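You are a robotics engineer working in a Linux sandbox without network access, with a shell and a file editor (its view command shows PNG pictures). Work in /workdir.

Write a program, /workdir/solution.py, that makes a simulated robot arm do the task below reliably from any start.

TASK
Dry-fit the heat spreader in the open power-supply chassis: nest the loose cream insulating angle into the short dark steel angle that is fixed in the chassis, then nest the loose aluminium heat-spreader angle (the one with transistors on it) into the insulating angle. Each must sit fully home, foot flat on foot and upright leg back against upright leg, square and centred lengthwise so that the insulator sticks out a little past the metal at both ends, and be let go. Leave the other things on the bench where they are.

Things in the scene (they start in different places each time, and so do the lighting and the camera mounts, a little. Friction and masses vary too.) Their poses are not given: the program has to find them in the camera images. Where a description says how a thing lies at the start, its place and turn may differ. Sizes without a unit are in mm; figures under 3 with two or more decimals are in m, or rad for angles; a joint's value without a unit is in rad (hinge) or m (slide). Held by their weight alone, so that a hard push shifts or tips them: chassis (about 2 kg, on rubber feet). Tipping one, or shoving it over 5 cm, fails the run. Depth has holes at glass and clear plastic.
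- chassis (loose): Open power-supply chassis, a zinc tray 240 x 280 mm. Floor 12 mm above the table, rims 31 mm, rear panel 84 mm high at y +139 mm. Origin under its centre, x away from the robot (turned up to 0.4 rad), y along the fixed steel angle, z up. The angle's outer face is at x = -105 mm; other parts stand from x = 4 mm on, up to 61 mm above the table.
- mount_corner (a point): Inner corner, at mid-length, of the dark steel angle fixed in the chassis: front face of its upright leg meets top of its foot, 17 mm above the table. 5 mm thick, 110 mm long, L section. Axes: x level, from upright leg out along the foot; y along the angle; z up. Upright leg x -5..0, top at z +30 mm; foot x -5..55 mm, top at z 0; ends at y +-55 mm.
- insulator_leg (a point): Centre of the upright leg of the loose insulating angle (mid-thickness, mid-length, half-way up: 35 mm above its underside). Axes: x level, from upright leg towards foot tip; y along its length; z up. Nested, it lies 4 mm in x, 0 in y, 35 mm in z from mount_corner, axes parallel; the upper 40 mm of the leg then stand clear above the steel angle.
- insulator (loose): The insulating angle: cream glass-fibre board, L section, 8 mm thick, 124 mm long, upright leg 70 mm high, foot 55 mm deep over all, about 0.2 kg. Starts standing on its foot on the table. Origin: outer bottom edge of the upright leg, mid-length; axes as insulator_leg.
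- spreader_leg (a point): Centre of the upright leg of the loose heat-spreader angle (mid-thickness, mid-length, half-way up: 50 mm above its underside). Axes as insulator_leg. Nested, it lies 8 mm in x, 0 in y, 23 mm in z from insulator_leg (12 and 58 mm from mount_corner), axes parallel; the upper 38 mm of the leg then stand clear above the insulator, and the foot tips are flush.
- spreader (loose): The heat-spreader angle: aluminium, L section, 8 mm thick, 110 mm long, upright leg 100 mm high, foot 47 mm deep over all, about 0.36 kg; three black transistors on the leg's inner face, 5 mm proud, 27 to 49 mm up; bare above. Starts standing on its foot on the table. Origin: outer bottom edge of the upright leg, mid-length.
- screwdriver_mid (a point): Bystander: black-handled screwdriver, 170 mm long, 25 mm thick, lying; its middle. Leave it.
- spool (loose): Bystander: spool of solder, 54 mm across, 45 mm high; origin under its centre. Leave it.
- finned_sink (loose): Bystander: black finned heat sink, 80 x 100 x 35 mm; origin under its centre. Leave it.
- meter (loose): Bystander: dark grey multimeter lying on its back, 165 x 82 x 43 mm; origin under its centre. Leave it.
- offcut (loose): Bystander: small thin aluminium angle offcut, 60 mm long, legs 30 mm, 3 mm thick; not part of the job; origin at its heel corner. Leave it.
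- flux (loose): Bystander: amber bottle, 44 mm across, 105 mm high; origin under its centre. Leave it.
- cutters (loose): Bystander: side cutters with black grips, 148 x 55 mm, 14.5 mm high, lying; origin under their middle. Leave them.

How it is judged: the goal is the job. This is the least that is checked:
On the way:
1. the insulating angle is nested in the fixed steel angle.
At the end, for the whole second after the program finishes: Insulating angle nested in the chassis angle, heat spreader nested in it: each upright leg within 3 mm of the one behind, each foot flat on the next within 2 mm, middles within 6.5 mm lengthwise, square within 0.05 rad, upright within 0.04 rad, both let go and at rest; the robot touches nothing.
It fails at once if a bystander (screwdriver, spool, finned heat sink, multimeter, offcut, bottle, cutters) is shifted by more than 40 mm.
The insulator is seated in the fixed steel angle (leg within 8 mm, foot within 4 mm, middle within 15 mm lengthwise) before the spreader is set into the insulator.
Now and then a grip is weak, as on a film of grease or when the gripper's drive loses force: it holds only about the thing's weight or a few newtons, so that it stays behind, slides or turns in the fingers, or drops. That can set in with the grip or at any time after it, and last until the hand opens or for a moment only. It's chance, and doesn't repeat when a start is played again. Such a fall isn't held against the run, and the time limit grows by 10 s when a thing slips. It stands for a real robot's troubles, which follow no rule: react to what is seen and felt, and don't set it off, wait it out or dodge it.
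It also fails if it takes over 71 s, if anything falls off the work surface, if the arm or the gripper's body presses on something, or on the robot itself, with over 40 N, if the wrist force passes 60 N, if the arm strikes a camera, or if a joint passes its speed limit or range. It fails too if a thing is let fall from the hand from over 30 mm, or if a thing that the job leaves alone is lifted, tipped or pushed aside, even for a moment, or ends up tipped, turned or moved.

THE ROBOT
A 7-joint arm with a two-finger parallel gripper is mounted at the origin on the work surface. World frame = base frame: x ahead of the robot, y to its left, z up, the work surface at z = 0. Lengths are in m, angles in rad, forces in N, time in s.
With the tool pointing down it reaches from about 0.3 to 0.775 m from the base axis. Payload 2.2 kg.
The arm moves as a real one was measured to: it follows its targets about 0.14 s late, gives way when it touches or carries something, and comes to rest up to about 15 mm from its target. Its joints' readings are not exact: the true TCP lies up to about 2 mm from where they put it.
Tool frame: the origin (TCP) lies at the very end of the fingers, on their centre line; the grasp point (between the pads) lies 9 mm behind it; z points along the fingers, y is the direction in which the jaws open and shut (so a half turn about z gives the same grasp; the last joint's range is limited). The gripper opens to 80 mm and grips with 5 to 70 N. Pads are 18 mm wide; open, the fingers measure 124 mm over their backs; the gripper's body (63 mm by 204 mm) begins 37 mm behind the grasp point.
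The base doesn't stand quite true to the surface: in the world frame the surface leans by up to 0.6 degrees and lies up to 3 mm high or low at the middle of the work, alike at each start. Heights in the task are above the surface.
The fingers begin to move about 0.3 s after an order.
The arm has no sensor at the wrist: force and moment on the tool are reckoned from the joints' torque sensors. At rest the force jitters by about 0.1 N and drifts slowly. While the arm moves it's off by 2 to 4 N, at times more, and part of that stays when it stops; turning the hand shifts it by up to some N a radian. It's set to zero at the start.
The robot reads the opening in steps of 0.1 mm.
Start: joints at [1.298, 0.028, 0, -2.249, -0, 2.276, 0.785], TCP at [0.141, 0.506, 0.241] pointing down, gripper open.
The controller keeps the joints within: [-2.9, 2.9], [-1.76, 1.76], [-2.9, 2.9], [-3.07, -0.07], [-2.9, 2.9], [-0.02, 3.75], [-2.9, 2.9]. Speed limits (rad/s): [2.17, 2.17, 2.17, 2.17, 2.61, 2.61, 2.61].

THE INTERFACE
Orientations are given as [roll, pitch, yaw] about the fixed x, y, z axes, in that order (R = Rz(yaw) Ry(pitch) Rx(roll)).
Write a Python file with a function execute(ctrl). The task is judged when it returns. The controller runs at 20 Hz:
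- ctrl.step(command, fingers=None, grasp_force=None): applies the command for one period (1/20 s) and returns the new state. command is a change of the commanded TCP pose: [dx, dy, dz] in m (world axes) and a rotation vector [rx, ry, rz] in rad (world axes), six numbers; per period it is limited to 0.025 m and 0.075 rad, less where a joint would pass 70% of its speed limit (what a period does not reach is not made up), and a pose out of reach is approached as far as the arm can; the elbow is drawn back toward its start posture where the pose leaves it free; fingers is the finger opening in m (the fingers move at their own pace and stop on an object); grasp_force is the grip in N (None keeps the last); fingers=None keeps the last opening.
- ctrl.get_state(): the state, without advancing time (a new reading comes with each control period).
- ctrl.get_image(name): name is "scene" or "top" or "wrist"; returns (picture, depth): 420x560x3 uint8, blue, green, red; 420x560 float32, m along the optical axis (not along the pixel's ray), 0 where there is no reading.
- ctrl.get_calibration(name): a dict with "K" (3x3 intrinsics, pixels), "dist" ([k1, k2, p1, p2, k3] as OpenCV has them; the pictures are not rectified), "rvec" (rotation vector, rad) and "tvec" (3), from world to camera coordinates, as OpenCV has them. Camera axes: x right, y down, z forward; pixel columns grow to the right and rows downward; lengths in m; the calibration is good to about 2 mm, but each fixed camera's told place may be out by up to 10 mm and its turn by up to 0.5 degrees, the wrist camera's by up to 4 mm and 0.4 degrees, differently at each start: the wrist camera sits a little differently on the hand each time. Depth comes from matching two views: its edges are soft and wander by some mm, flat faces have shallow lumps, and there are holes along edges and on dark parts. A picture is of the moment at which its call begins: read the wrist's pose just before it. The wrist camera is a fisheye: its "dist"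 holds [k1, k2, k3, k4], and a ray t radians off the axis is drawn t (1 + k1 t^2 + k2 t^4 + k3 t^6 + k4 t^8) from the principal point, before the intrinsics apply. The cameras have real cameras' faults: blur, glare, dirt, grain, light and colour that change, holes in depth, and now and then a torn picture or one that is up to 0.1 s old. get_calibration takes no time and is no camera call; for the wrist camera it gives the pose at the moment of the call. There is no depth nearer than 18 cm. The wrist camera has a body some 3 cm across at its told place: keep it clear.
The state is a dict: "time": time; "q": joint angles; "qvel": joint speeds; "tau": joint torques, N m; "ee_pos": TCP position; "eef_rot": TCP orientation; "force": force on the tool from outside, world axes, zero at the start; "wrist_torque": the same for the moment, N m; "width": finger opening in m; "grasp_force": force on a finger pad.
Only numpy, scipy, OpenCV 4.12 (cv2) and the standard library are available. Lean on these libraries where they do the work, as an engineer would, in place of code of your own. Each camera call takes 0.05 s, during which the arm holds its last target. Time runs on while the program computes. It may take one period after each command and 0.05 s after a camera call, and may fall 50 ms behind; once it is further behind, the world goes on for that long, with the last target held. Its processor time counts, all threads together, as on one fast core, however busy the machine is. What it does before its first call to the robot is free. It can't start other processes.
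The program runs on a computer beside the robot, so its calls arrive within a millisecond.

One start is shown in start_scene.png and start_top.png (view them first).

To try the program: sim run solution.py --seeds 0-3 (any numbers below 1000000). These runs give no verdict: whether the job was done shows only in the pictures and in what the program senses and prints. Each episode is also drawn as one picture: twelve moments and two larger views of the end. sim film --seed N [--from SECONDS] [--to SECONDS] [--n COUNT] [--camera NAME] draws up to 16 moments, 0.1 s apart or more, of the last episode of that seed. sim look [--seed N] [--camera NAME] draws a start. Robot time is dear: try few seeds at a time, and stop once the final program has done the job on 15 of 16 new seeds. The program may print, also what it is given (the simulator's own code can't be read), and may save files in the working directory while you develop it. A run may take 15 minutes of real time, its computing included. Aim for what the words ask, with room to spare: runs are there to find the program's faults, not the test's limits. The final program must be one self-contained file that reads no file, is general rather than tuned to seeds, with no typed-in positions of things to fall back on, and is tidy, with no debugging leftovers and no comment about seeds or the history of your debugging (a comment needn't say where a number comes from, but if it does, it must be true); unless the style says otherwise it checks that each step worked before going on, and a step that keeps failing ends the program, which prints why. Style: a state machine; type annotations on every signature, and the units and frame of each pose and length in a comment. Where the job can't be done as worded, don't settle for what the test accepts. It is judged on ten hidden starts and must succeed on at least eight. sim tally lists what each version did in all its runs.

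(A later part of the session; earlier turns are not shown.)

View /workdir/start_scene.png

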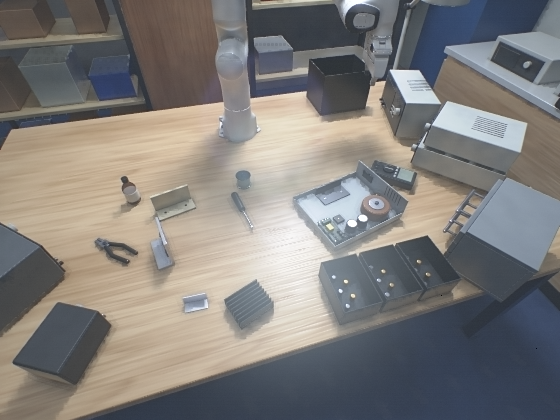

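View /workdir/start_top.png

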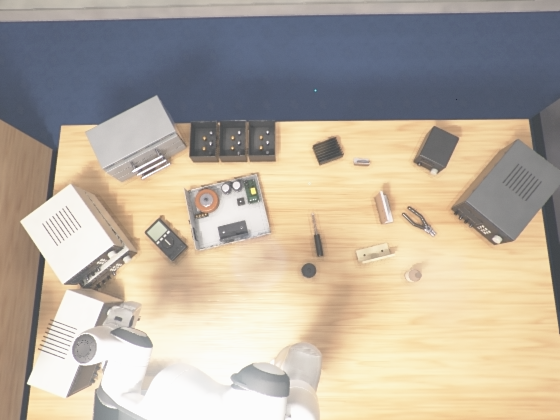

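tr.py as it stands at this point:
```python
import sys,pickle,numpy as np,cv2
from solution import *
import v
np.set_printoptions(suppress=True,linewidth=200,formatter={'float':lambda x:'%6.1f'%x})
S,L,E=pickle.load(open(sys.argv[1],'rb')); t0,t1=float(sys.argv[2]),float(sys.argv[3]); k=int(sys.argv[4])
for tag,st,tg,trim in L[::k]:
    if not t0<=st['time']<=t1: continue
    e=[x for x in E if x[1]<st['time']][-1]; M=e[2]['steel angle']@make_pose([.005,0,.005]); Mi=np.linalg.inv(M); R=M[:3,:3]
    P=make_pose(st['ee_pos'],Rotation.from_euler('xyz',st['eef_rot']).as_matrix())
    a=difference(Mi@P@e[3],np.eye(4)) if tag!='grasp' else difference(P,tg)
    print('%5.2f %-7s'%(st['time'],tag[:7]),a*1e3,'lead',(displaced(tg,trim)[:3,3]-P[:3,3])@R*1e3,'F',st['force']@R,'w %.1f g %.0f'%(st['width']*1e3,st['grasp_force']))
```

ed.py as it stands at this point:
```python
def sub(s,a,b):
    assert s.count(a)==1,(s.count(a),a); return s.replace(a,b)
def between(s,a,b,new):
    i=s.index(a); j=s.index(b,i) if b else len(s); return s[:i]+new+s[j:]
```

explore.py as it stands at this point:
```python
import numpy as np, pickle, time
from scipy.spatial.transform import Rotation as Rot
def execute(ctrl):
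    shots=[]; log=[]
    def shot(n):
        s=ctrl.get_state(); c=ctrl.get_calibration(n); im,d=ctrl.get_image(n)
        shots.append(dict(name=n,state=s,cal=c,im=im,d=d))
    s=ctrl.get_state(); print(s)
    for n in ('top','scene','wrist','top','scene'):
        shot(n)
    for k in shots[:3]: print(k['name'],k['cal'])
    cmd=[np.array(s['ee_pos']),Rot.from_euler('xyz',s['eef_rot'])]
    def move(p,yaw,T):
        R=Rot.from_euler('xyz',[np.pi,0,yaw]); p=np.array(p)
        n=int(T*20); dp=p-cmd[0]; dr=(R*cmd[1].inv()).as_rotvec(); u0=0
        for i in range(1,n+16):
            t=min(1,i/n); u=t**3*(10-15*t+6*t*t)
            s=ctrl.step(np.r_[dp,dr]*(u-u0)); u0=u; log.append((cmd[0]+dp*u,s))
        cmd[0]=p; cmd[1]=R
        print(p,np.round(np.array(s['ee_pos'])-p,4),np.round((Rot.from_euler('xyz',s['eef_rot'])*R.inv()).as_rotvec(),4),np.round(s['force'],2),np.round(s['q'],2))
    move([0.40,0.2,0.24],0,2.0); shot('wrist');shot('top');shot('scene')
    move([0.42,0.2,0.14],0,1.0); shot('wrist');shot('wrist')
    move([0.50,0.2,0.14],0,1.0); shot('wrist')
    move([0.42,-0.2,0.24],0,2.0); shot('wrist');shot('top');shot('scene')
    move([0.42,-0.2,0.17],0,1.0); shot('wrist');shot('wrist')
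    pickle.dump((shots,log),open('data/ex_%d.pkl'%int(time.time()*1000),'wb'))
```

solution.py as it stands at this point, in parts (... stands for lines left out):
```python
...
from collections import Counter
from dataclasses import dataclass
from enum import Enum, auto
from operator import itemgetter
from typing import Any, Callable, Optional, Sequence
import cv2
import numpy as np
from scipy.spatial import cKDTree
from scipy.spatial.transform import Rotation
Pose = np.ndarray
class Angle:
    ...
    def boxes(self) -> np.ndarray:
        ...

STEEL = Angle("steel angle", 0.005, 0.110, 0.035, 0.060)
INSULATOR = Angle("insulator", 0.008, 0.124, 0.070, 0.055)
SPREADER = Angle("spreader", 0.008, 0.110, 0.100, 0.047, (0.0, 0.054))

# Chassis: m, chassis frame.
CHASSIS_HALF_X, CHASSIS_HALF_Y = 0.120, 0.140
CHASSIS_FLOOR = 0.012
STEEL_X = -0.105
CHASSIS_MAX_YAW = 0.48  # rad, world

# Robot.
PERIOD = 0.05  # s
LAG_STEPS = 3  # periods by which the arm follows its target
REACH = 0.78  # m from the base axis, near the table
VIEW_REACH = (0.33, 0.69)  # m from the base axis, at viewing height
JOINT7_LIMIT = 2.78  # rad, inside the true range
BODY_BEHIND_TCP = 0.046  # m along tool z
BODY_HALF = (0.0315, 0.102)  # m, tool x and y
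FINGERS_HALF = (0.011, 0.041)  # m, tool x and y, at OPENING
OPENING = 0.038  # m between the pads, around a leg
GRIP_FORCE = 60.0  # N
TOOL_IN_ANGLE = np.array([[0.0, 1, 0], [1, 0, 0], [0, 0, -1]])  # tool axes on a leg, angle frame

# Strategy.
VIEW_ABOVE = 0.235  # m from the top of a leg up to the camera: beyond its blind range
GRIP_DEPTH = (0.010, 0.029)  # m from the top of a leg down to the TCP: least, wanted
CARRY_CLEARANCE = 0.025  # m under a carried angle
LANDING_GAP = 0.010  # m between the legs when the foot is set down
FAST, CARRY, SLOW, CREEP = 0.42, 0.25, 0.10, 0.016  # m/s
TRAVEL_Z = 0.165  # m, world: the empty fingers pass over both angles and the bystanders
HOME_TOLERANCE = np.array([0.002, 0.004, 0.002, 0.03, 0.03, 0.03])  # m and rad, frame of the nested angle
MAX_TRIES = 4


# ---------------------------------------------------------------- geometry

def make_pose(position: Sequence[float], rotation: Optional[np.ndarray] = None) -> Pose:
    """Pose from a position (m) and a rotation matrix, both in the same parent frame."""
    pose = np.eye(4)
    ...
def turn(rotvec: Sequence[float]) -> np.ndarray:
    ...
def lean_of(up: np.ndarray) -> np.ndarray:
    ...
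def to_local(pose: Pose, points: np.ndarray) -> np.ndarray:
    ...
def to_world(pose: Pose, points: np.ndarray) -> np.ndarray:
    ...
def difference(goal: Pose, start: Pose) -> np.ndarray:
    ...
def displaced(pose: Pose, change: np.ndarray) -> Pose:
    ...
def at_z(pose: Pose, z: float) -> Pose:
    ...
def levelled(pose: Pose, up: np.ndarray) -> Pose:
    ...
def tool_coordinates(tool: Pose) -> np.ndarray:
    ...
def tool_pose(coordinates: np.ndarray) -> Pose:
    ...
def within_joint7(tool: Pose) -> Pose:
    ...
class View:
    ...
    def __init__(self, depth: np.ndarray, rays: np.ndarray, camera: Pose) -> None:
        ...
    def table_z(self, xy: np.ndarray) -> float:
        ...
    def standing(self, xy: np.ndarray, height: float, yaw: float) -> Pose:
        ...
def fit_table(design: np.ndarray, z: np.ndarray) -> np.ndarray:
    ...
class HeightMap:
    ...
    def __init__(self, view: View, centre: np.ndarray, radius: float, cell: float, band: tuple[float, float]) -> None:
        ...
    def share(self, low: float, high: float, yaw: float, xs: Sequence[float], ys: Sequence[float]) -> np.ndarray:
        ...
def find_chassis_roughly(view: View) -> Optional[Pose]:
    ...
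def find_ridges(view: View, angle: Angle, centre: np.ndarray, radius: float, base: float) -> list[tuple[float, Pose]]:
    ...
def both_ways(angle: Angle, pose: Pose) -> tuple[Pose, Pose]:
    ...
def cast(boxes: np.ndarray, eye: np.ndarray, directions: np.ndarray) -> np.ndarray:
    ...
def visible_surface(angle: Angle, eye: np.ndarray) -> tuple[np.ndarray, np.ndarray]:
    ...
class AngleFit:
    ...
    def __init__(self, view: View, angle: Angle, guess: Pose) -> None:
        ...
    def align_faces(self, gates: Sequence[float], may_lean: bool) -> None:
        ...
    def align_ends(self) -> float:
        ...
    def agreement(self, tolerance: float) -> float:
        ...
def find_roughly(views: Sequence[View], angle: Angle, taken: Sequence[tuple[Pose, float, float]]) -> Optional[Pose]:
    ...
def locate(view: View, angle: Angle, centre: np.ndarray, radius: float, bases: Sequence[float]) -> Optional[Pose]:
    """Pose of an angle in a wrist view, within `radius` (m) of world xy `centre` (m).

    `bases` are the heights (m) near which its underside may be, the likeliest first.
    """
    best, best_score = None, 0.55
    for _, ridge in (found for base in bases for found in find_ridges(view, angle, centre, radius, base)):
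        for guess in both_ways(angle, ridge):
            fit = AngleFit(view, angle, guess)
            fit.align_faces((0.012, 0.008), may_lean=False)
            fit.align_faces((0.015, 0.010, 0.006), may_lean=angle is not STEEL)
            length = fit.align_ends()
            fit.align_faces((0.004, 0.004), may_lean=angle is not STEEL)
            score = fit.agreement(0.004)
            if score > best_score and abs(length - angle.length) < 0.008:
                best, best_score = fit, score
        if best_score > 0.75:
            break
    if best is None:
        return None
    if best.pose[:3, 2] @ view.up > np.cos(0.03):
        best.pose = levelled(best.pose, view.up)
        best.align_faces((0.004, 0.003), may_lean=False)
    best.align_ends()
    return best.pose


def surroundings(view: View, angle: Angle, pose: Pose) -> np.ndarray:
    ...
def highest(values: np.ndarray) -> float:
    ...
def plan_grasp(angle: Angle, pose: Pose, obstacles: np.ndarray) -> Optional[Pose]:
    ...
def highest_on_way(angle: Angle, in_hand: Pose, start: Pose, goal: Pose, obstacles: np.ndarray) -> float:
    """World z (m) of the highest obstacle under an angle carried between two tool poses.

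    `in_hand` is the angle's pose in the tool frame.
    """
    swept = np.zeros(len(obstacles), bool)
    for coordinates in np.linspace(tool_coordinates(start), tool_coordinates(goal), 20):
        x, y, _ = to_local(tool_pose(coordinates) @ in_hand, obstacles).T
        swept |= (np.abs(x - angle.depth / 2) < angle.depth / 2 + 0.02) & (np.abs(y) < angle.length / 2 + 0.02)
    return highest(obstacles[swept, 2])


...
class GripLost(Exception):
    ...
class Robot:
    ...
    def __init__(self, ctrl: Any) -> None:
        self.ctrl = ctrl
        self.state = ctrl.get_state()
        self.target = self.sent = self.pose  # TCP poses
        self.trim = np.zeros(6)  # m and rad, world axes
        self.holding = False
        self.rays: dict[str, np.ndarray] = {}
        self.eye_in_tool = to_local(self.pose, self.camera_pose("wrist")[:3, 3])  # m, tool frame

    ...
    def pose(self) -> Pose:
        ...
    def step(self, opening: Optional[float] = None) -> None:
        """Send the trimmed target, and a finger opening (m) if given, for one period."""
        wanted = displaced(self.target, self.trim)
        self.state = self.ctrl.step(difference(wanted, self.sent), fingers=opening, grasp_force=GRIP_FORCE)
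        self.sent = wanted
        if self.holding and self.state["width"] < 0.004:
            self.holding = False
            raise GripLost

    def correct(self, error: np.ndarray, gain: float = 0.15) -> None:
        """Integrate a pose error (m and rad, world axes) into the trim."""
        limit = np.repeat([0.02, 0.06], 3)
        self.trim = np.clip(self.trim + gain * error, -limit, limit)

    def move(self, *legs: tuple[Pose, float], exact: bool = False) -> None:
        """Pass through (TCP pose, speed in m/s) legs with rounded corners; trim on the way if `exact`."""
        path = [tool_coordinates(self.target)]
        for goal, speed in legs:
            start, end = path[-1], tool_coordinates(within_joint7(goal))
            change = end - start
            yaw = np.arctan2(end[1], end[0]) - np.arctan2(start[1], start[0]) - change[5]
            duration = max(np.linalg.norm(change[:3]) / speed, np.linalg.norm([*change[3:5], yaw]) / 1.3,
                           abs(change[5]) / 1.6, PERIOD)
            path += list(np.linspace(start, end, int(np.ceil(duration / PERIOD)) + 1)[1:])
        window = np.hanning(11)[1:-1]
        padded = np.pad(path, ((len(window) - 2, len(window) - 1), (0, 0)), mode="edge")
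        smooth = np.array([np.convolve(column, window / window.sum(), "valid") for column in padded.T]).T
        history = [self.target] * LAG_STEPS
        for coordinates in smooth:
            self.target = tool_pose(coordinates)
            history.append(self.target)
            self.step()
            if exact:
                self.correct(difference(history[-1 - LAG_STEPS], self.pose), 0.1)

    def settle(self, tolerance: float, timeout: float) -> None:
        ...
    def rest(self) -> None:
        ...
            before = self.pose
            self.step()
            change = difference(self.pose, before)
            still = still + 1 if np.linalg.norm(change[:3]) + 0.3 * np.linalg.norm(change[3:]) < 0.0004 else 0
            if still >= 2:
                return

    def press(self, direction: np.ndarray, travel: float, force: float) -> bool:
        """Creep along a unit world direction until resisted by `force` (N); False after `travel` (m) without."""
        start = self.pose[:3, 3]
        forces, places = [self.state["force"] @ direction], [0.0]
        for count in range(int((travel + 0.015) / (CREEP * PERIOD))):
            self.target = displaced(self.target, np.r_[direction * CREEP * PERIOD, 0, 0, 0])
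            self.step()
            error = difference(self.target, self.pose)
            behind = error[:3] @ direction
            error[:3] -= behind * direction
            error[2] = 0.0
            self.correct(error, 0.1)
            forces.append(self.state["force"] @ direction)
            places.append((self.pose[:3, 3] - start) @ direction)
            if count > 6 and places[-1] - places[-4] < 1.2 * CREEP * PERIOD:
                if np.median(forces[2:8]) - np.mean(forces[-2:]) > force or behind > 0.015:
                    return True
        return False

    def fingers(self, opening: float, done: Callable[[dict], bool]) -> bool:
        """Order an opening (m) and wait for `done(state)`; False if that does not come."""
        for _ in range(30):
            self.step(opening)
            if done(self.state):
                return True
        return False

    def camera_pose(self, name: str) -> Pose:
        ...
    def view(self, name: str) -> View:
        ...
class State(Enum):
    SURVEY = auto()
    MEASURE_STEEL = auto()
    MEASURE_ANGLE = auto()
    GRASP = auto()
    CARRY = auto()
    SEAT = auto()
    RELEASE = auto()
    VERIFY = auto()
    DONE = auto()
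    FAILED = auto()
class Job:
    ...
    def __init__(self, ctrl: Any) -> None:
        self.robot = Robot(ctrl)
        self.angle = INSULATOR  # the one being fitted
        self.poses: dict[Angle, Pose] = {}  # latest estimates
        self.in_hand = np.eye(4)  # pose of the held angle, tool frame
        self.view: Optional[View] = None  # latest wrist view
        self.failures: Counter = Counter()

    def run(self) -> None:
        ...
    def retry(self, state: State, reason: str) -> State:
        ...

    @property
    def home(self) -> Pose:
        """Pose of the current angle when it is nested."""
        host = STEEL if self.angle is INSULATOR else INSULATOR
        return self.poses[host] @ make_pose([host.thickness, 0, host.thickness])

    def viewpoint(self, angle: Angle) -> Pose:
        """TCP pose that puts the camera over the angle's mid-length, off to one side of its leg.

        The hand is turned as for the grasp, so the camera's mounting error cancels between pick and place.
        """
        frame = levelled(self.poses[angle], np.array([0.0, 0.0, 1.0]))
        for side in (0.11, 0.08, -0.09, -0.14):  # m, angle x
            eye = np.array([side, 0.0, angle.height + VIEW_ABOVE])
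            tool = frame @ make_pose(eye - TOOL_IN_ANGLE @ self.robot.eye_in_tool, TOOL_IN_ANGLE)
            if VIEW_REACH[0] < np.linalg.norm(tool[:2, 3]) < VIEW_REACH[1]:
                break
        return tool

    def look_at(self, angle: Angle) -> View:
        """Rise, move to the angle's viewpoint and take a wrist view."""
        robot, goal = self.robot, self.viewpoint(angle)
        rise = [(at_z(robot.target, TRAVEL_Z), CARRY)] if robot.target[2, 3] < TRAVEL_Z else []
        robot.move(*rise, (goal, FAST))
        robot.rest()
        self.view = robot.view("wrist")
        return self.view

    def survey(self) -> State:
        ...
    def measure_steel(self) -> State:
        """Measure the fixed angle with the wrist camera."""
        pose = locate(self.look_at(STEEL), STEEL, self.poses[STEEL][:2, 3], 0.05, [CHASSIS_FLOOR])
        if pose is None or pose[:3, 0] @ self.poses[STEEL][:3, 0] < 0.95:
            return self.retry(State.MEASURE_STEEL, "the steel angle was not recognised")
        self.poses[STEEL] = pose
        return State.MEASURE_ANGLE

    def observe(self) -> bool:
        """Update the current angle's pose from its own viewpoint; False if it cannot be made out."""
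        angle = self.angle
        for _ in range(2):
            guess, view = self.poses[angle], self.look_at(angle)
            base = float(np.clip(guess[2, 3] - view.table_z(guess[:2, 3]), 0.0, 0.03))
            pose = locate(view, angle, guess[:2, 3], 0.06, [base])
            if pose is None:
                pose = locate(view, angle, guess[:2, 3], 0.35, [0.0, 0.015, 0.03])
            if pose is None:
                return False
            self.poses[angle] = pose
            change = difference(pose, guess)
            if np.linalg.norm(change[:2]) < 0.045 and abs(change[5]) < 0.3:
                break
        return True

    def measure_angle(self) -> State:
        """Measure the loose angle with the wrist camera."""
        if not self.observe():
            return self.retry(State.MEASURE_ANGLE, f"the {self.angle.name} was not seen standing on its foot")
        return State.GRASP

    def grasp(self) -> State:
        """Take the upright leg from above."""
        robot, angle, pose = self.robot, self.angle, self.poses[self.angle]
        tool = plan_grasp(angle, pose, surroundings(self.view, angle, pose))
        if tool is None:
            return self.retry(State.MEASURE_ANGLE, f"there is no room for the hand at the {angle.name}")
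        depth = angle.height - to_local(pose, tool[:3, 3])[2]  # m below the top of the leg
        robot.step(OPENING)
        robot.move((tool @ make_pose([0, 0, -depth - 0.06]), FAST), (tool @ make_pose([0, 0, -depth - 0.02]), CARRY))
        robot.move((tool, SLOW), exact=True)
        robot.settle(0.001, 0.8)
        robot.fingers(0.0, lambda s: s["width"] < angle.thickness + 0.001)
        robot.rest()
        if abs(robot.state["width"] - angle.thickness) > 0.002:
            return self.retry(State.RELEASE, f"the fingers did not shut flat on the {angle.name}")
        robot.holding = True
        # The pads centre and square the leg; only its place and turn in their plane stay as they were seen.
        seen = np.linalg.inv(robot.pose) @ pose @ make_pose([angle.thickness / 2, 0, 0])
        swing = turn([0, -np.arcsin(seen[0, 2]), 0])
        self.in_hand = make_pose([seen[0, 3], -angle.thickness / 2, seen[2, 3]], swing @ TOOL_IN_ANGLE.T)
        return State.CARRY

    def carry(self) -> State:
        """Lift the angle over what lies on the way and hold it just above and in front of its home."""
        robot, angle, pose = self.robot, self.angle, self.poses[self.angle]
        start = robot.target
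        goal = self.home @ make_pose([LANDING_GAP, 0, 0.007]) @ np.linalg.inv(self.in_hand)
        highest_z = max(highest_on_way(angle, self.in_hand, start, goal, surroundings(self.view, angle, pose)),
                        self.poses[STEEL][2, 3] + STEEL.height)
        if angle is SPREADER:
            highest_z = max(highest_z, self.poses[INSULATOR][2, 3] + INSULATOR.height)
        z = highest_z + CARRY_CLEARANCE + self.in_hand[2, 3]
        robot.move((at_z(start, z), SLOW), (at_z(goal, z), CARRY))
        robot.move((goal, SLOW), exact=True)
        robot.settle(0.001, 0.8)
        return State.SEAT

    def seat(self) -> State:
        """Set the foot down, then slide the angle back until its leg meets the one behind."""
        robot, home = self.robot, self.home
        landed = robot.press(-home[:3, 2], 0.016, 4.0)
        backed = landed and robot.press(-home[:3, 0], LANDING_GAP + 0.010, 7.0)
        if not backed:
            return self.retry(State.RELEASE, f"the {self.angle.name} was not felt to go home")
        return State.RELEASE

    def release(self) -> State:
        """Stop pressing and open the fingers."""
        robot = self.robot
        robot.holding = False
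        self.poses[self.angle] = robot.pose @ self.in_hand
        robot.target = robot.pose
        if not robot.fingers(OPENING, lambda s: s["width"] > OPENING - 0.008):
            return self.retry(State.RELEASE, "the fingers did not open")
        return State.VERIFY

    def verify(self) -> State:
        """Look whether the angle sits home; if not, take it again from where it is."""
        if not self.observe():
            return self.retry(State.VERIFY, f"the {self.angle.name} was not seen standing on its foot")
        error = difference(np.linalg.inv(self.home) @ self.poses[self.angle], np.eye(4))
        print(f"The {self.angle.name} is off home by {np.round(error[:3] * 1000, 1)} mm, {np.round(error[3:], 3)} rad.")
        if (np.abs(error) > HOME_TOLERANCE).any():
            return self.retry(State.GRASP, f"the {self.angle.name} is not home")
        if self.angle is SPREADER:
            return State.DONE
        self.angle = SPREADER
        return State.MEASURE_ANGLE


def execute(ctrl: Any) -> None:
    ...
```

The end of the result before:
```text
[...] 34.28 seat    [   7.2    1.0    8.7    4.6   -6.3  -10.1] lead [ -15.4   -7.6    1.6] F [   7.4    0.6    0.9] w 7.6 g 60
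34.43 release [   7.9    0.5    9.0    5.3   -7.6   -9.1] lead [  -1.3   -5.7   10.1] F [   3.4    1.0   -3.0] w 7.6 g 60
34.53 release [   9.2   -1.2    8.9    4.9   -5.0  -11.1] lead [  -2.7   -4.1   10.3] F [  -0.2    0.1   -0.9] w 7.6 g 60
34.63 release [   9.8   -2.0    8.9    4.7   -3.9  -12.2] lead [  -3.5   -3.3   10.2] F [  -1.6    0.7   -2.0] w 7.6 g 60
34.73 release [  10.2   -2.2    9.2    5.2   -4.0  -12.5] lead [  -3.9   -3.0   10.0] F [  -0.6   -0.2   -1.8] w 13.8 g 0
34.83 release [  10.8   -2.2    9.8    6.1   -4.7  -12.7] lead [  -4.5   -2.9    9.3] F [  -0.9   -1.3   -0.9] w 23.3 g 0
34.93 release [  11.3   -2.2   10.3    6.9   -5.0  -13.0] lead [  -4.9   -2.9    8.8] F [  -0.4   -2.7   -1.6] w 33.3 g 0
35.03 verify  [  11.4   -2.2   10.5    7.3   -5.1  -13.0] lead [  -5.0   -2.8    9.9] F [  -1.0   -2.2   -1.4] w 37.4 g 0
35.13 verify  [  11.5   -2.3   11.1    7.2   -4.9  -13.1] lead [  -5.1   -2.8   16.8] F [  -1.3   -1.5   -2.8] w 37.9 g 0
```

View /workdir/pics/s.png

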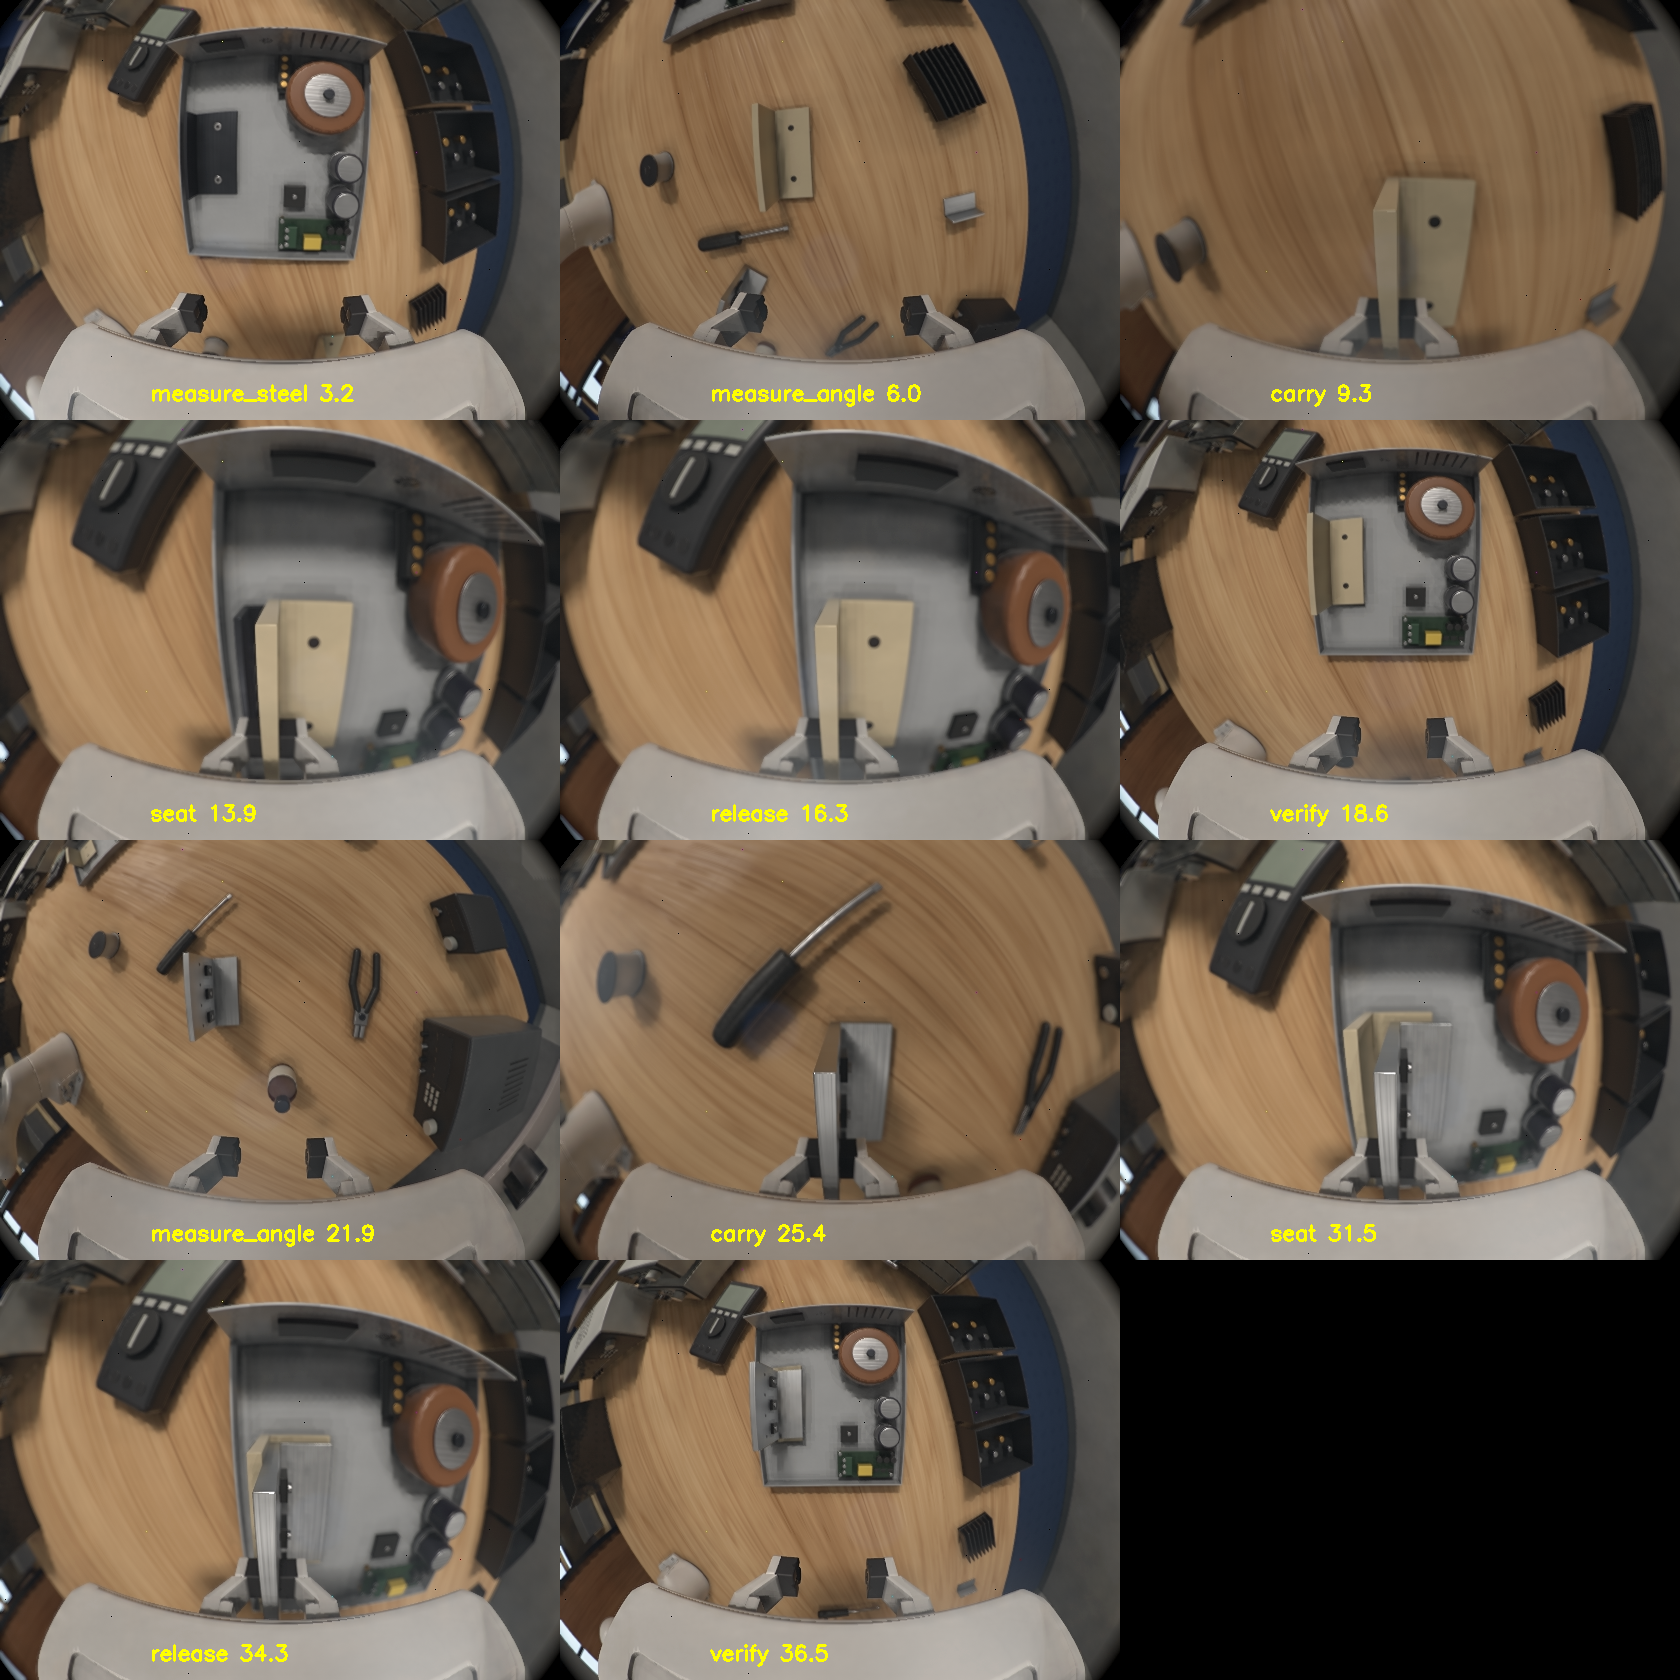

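```bash
cd /workdir; python3 tr.py data/r_16049483.pkl 10.2 11.0 1 | cut -c1-14,85-; cat > e2.py <<'E'
from ed import *
s=open('solution.py').read()
s=sub(s,"LAG_STEPS = 3 ","LAG_STEPS = 4 ")
s=sub(s,"CHASSIS_FLOOR = 0.012","CHASSIS_FLOOR, CHASSIS_RIM = 0.012, 0.031")
s=sub(s,"CARRY_CLEARANCE = 0.025  # m under a carried angle\n","CARRY_CLEARANCE = 0.035  # m under a carried angle, to allow for sag and for sliding in the fingers\nLANE_GAP, LANE_LENGTH = 0.024, 0.150  # m: the angle comes in lengthwise, this far in front of its home\n")
s=sub(s,"0.10, 0.016","0.10, 0.018")
s=sub(s,"angle.depth / 2 + 0.02) & (np.abs(y) < angle.length / 2 + 0.02)","angle.depth / 2 + 0.017) & (np.abs(y) < angle.length / 2 + 0.02)")
s=sub(s,"            if score > best_score and abs(length - angle.length) < 0.008:","            sunk = fit.pose[2, 3] < view.table_z(fit.pose[:2, 3]) - 0.004\n            if score > best_score and abs(length - angle.length) < 0.008 and not sunk:")
s=between(s,"        wanted = displaced(self.target, self.trim)","        self.state = self.ctrl.step","        wanted = displaced(self.target, self.trim + GAIN_P * self.error)\n")
s=sub(s,"        self.holding = False\n        self.rays","        self.error = np.zeros(6)  # latest tracking error: m and rad, world axes\n        self.holding = False\n        self.rays")
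s=sub(s,"REACH = 0.78 ","GAIN_P, GAIN_I = 0.6, 0.18  # pose correction: proportional, and integral per period\nREACH = 0.78 ")
s=between(s,"    def correct(","        path = [",'''    def correct(self, error: np.ndarray) -> None:
        """Feed a pose error (m and rad, world axes) to the correction."""
        limit = np.repeat([0.015, 0.05], 3)
        self.error = error
        self.trim = np.clip(self.trim + GAIN_I * error, -limit, limit)

    def relax(self) -> None:
        """Aim at where the TCP is, so that it presses on nothing."""
        self.target, self.trim, self.error = self.pose, np.zeros(6), np.zeros(6)

    def path(self, legs: Sequence[tuple[Pose, float]]) -> list[Pose]:
        """TCP poses, one per period, through (TCP pose, speed in m/s) legs with rounded corners."""
''')
s=between(s,"        history = [self.target] * LAG_STEPS","    def rest(",'''        return [tool_pose(coordinates) for coordinates in smooth]

    def move(self, *legs: tuple[Pose, float]) -> None:
        """Travel through free space along (TCP pose, speed in m/s) legs."""
        self.error = np.zeros(6)
        for self.target in self.path(legs):
            self.trim *= 0.95
            self.step()

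    def approach(self, goal: Pose) -> bool:
        """Come down slowly and exactly to a TCP pose; False if something stops the hand on the way."""
        for _ in range(2):
            self.step()
        path = self.path([(goal, SLOW)])
        expected = [self.target] * LAG_STEPS + path
        lifts = []  # N, world z
        for count in range(len(expected) + 14):
            self.target = path[min(count, len(path) - 1)]
            self.step()
            error = difference(expected[min(count, len(expected) - 1)], self.pose)
            lifts.append(self.state["force"][2])
            if count < LAG_STEPS:
                continue
            if min(lifts[-2:]) - np.median(lifts[:10]) > BUMP_FORCE:
                self.relax()
                return False
            self.correct(error)
            if count >= len(expected) and np.abs(error[:3]).max() < 0.001 and np.abs(error[3:]).max() < 0.006:
                break
        return True

''')
s=between(s,"    def press(","    def fingers(",'''    def press(self, direction: np.ndarray, travel: float, force: float, leads: tuple[float, float]) -> bool:
        """Creep along a unit world direction until stopped; False if nothing does so within `travel` (m).

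        Stopped means at a standstill and resisted by `force` (N). Joint friction mimics that while the command
        leads the TCP by under leads[0] (m); beyond leads[1] (m) only contact can hold the arm back.
        """
        start = self.pose[:3, 3]
        forces, places = [], []
        for count in range(int((travel + 2 * leads[1]) / (CREEP * PERIOD))):
            self.target = displaced(self.target, np.r_[direction * CREEP * PERIOD, 0, 0, 0])
            self.step()
            error = difference(self.target, self.pose)
            error[:3] -= (error[:3] @ direction) * direction
            error[2] = 0.0
            self.correct(error)
            forces.append(self.state["force"] @ direction)
            places.append((self.pose[:3, 3] - start) @ direction)
            if places[-1] > travel:
                break
            lead = difference(self.sent, self.pose)[:3] @ direction
            resisted = np.median(forces[:6]) - np.mean(forces[-2:]) > force
            if count > 4 and places[-1] - places[-4] < 0.0006 and lead > leads[0 if resisted else 1]:
                return True
        return False

''')
s=sub(s,"MAX_TRIES = 4\n","BUMP_FORCE = 9.0  # N: ends an approach\nMAX_TRIES = 4\n")
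s=between(s,"        for side in (0.11","    def look_at(",'''        grasp = tool_coordinates(frame @ make_pose([0, 0, 0], TOOL_IN_ANGLE))
        for side in (0.11, 0.08, -0.09, 0.15, -0.14):  # m, angle x
            eye = to_world(frame, np.array([side, 0.0, angle.height + VIEW_ABOVE]))
            tool = make_pose(eye)
            for _ in range(3):  # the TCP's place and the turn that joint 7 allows there depend on each other
                joint7 = grasp[5] + np.arctan2(tool[1, 3], tool[0, 3]) - np.arctan2(grasp[1], grasp[0])
                tool = tool_pose(np.r_[tool[:3, 3], 0, 0, np.clip(joint7, -JOINT7_LIMIT, JOINT7_LIMIT)])
                tool[:3, 3] = eye - tool[:3, :3] @ self.robot.eye_in_tool
            if VIEW_REACH[0] < np.linalg.norm(tool[:2, 3]) < VIEW_REACH[1]:
                break
        distance = np.linalg.norm(tool[:2, 3])
        tool[:2, 3] *= np.clip(distance, *VIEW_REACH) / distance
        return tool

''')
s=between(s,"            base = float(np.clip","    def measure_angle(",'''            pose = locate(view, angle, guess[:2, 3], 0.06, bases)
            if pose is None:
                pose = locate(view, angle, guess[:2, 3], 0.35, bases)
            if pose is None:
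                return False
            self.poses[angle] = pose
            side, along, _ = to_local(levelled(pose, view.up), view.eye)
            if abs(side) > 0.05 and abs(along) < 0.045:
                break
        return True

''')
s=sub(s,"        angle = self.angle\n        for _ in range(2):","        angle = self.angle\n        bases = np.array([0.0, 0.018, 0.030])  # m: heights at which it may stand\n        bases = bases[np.argsort(np.abs(bases - self.poses[angle][2, 3]))]\n        for _ in range(2):")
s=sub(s,"        robot.move((tool, SLOW), exact=True)\n        robot.settle(0.001, 0.8)\n",'''        if not robot.approach(tool):
            return self.retry(State.MEASURE_ANGLE, f"the hand met something on its way to the {angle.name}")
''')
s=between(s,"    def carry(","        if not robot.fingers(OPENING",'''    def carry(self) -> State:
        """Lift the angle over what lies on the way and bring it above and in front of its home."""
        robot, angle, pose, home = self.robot, self.angle, self.poses[self.angle], self.home
        start, to_tool = robot.target, np.linalg.inv(self.in_hand)
        offset = self.offset_from_home()
        if -0.004 < offset[0] < 0.04 and abs(offset[1]) < 0.06 and abs(offset[5]) < 0.3:
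            robot.move((home @ make_pose([LANDING_GAP, offset[1], max(offset[2], 0) + 0.016]) @ to_tool, SLOW))
            return State.SEAT
        lane = [-LANE_LENGTH, 0.0] if offset[1] < -LANE_LENGTH else [0.0]
        route = [start] + [home @ make_pose([LANE_GAP, y, 0]) @ to_tool for y in lane]
        obstacles = np.r_[surroundings(self.view, angle, pose), self.chassis_points]
        tops = [highest_on_way(angle, self.in_hand, a, b, obstacles) for a, b in zip(route, route[1:])]
        rim = self.poses[STEEL][2, 3] - CHASSIS_FLOOR + CHASSIS_RIM
        z = max(rim, *tops) + CARRY_CLEARANCE + self.in_hand[2, 3]  # m, world: the TCP on the way
        robot.move((at_z(start, z), SLOW), *[(at_z(tool, z), CARRY) for tool in route[1:]])
        return State.SEAT

    def seat(self) -> State:
        """Set the foot down, then slide the angle back until its leg meets the one behind."""
        robot, home = self.robot, self.home
        robot.approach(home @ make_pose([LANDING_GAP, 0, 0.006]) @ np.linalg.inv(self.in_hand))
        if not robot.press(-home[:3, 2], travel=0.013, force=4.0, leads=(0.002, 0.010)):
            return self.retry(State.RELEASE, f"the foot of the {self.angle.name} was not felt to land")
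        if not robot.press(-home[:3, 0], travel=LANE_GAP + 0.006, force=7.0, leads=(0.016, 0.021)):
            return self.retry(State.RELEASE, f"the leg of the {self.angle.name} was not felt to go home")
        return State.RELEASE

    def release(self) -> State:
        """Open the fingers while still pressing, so that the arm's spring-back cannot drag the angle."""
        robot = self.robot
        robot.holding = False
        self.poses[self.angle] = robot.pose @ self.in_hand
''')
s=sub(s,'''"the fingers did not open")
''','''"the fingers did not open")
        robot.relax()
''')
s=sub(s,'''        if abs(robot.state["width"] - angle.thickness) > 0.002:
            return self.retry(State.RELEASE, f"the fingers did not shut flat on the {angle.name}")
        robot.holding = True
''','')
s=sub(s,'''TOOL_IN_ANGLE.T)
''','''TOOL_IN_ANGLE.T)
        if abs(robot.state["width"] - angle.thickness) > 0.0015:
            return self.retry(State.RELEASE, f"the fingers did not shut flat on the {angle.name}")
        robot.holding = True
''')
s=sub(s,"difference(np.linalg.inv(self.home) @ self.poses[self.angle], np.eye(4))","self.offset_from_home()")
s=sub(s,"    def viewpoint(",'''    def offset_from_home(self) -> np.ndarray:
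        """Position (m) and rotation vector (rad) of the current angle in the frame of its home."""
        return difference(np.linalg.inv(self.home) @ self.poses[self.angle], np.eye(4))

    def note_chassis(self) -> None:
        """Keep what the latest view shows standing in the chassis, as obstacles for carrying."""
        x, y, z = to_local(self.poses[STEEL], self.view.points).T
        inside = (np.abs(x + STEEL_X) < CHASSIS_HALF_X) & (np.abs(y) < CHASSIS_HALF_Y + 0.005)
        self.chassis_points = self.view.points[inside & (z > CHASSIS_RIM - CHASSIS_FLOOR)]

    def viewpoint(''')
s=sub(s,"        self.failures: Counter","        self.chassis_points = np.empty((0, 3))  # m, world\n        self.failures: Counter")
s=sub(s,"        self.poses[STEEL] = pose\n","        self.poses[STEEL] = pose\n        self.note_chassis()\n")
s=sub(s,"        self.angle = SPREADER\n","        self.note_chassis()\n        self.angle = SPREADER\n")
open('solution.py','w').write(s)
h=open('harness.txt').read()
h=sub(h,"        pickle.dump","""        w=[(st['time'],st['grasp_force']) for t,st,_,_ in rec.log if t in('carry','seat') and st['grasp_force']<50]
        if w: print('WEAK %.1f-%.1f n=%d min %.1f'%(w[0][0],w[-1][0],len(w),min(x[1] for x in w)))
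        pickle.dump""")
open('harness.txt','w').write(h)
E
python3 e2.py; cat > go.sh <<'E'
cat solution.py harness.txt $2 > dev.py && sim run dev.py --seeds $1 | sed 's/(forces smoothed.*limit)//; /printed:/d'
E
bash go.sh 0-3
```

```text
10.23 carry   ] F [   0.6   -2.8   -3.7] w 7.6 g 60
10.28 carry   ] F [   0.1   -1.4   -4.2] w 7.6 g 60
10.33 carry   ] F [   0.7   -1.3   -3.6] w 7.9 g 23
10.38 carry   ] F [   0.5   -2.2   -2.3] w 7.9 g 20
10.43 carry   ] F [   2.3   -4.5   -3.6] w 7.6 g 60
10.48 carry   ] F [   1.2   -3.7   -3.9] w 7.6 g 60
10.53 carry   ] F [   2.2   -4.8   -1.8] w 7.6 g 60
10.58 carry   ] F [   2.5   -2.7   -1.8] w 7.6 g 60
10.63 carry   ] F [   2.7   -2.0   -3.9] w 7.6 g 60
10.68 carry   ] F [   2.1   -2.2   -4.5] w 7.6 g 60
10.73 carry   ] F [   0.9   -3.1   -4.4] w 7.6 g 60
10.78 carry   ] F [   0.3   -2.0   -4.4] w 7.6 g 60
10.83 carry   ] F [   1.6   -3.4   -2.4] w 7.6 g 60
10.88 carry   ] F [   1.3   -3.2   -3.3] w 7.6 g 60
10.93 carry   ] F [   1.7   -2.0   -4.3] w 7.6 g 60
10.98 carry   ] F [   1.5   -3.1   -3.1] w 7.6 g 60
seed 0: ran (38.5 s, 0.55 s of it while the program computed)
  peaks : {'wrist_N': 9.0, 'joint_speed': 0.52}
    The insulator is off home by [-0.8  1.4  0.1] mm, [-0.     0.    -0.006] rad.
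    The spreader is off home by [-0.3  0.7  0.1] mm, [ 0.    -0.     0.005] rad.
    Done: both angles are nested.
    survey@0.0 measure_steel@0.5 measure_angle@3.0 grasp@5.9 carry@9.2 (depth 29 along -1 q7 -1.25) seat@12.4 release@17.1 verify@17.8 measure_angle@19.6 grasp@22.7 carry@26.4 (depth 28 along 1 q7 -1.45) seat@29.9 release@34.7 verify@35.4
    data/r_16371164.pkl
seed 1: ran (45.92 s, 0.82 s of it while the program computed)
  peaks : {'wrist_N': 10.08, 'joint_speed': 0.58}
    The insulator is off home by [-0.3 -0.5 -0. ] mm, [ 0.    -0.    -0.009] rad.
    At 26.5 s: the spreader slipped out of the fingers; trying again.
    The spreader is off home by [-143.6 -438.5  -28.7] mm, [ 0.014  0.015 -3.004] rad.
    At 28.7 s: the spreader is not home; trying again.
    The spreader is off home by [0.1 1.3 0.3] mm, [-0.    -0.    -0.006] rad.
    Done: both angles are nested.
    survey@0.0 measure_steel@0.5 measure_angle@3.0 grasp@5.6 carry@8.6 (depth 11 along 0 q7 -1.31) seat@11.6 release@16.2 verify@16.9 measure_angle@18.6 grasp@21.9 carry@25.7 (depth 28 along -2 q7 1.21) release@26.5 verify@27.2 grasp@29.0 carry@32.8 (depth 28 along -2 q7 1.24) seat@37.4 release@42.1 verify@42.8
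    data/r_16387338.pkl
    WEAK 25.8-26.5 n=16 min 0.0
seed 2: ran (38.32 s, 0.57 s of it while the program computed)
  peaks : {'wrist_N': 7.7, 'joint_speed': 0.41}
    The insulator is off home by [-0.2  0.9 -0.1] mm, [-0.    -0.     0.001] rad.
    The spreader is off home by [0.2 1.  0.2] mm, [ 0.    -0.    -0.004] rad.
    Done: both angles are nested.
    survey@0.0 measure_steel@0.4 measure_angle@3.4 grasp@6.1 carry@9.4 (depth 29 along 0 q7 -0.75) seat@12.4 release@16.9 verify@17.6 measure_angle@19.4 grasp@22.6 carry@26.0 (depth 29 along -1 q7 -0.62) seat@29.8 release@34.6 verify@35.2
    data/r_16369475.pkl
seed 3: ran (54.0 s, 0.7 s of it while the program computed)
  peaks : {'wrist_N': 9.22, 'joint_speed': 0.49}
    The insulator is off home by [-0.8 -4.3 -0. ] mm, [-0.    -0.    -0.004] rad.
    At 21.4 s: the insulator is not home; trying again.
    The insulator is off home by [-0.8  1.1 -0.1] mm, [-0.001 -0.    -0.002] rad.
    The spreader is off home by [0.1 0.8 0.1] mm, [ 0.    -0.     0.001] rad.
    Done: both angles are nested.
    survey@0.0 measure_steel@0.5 measure_angle@3.6 grasp@6.5 carry@10.1 (depth 12 along -30 q7 -1.03) seat@14.1 release@19.0 verify@19.6 grasp@21.5 carry@24.9 (depth 29 along 0 q7 -0.41) seat@25.6 release@29.9 verify@30.6 measure_angle@32.4 grasp@36.4 carry@40.1 (depth 30 along 0 q7 2.54) seat@45.2 release@50.2 verify@50.9
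    data/r_16388508.pkl
    WEAK 11.3-11.3 n=1 min 31.2
seed 0 drawn, picture: /workdir/pics/film_8_0.png
seed 1 drawn, picture: /workdir/pics/film_8_1.png
seed 2 drawn, picture: /workdir/pics/film_8_2.png
seed 3 drawn, picture: /workdir/pics/film_8_3.png
4 run
```

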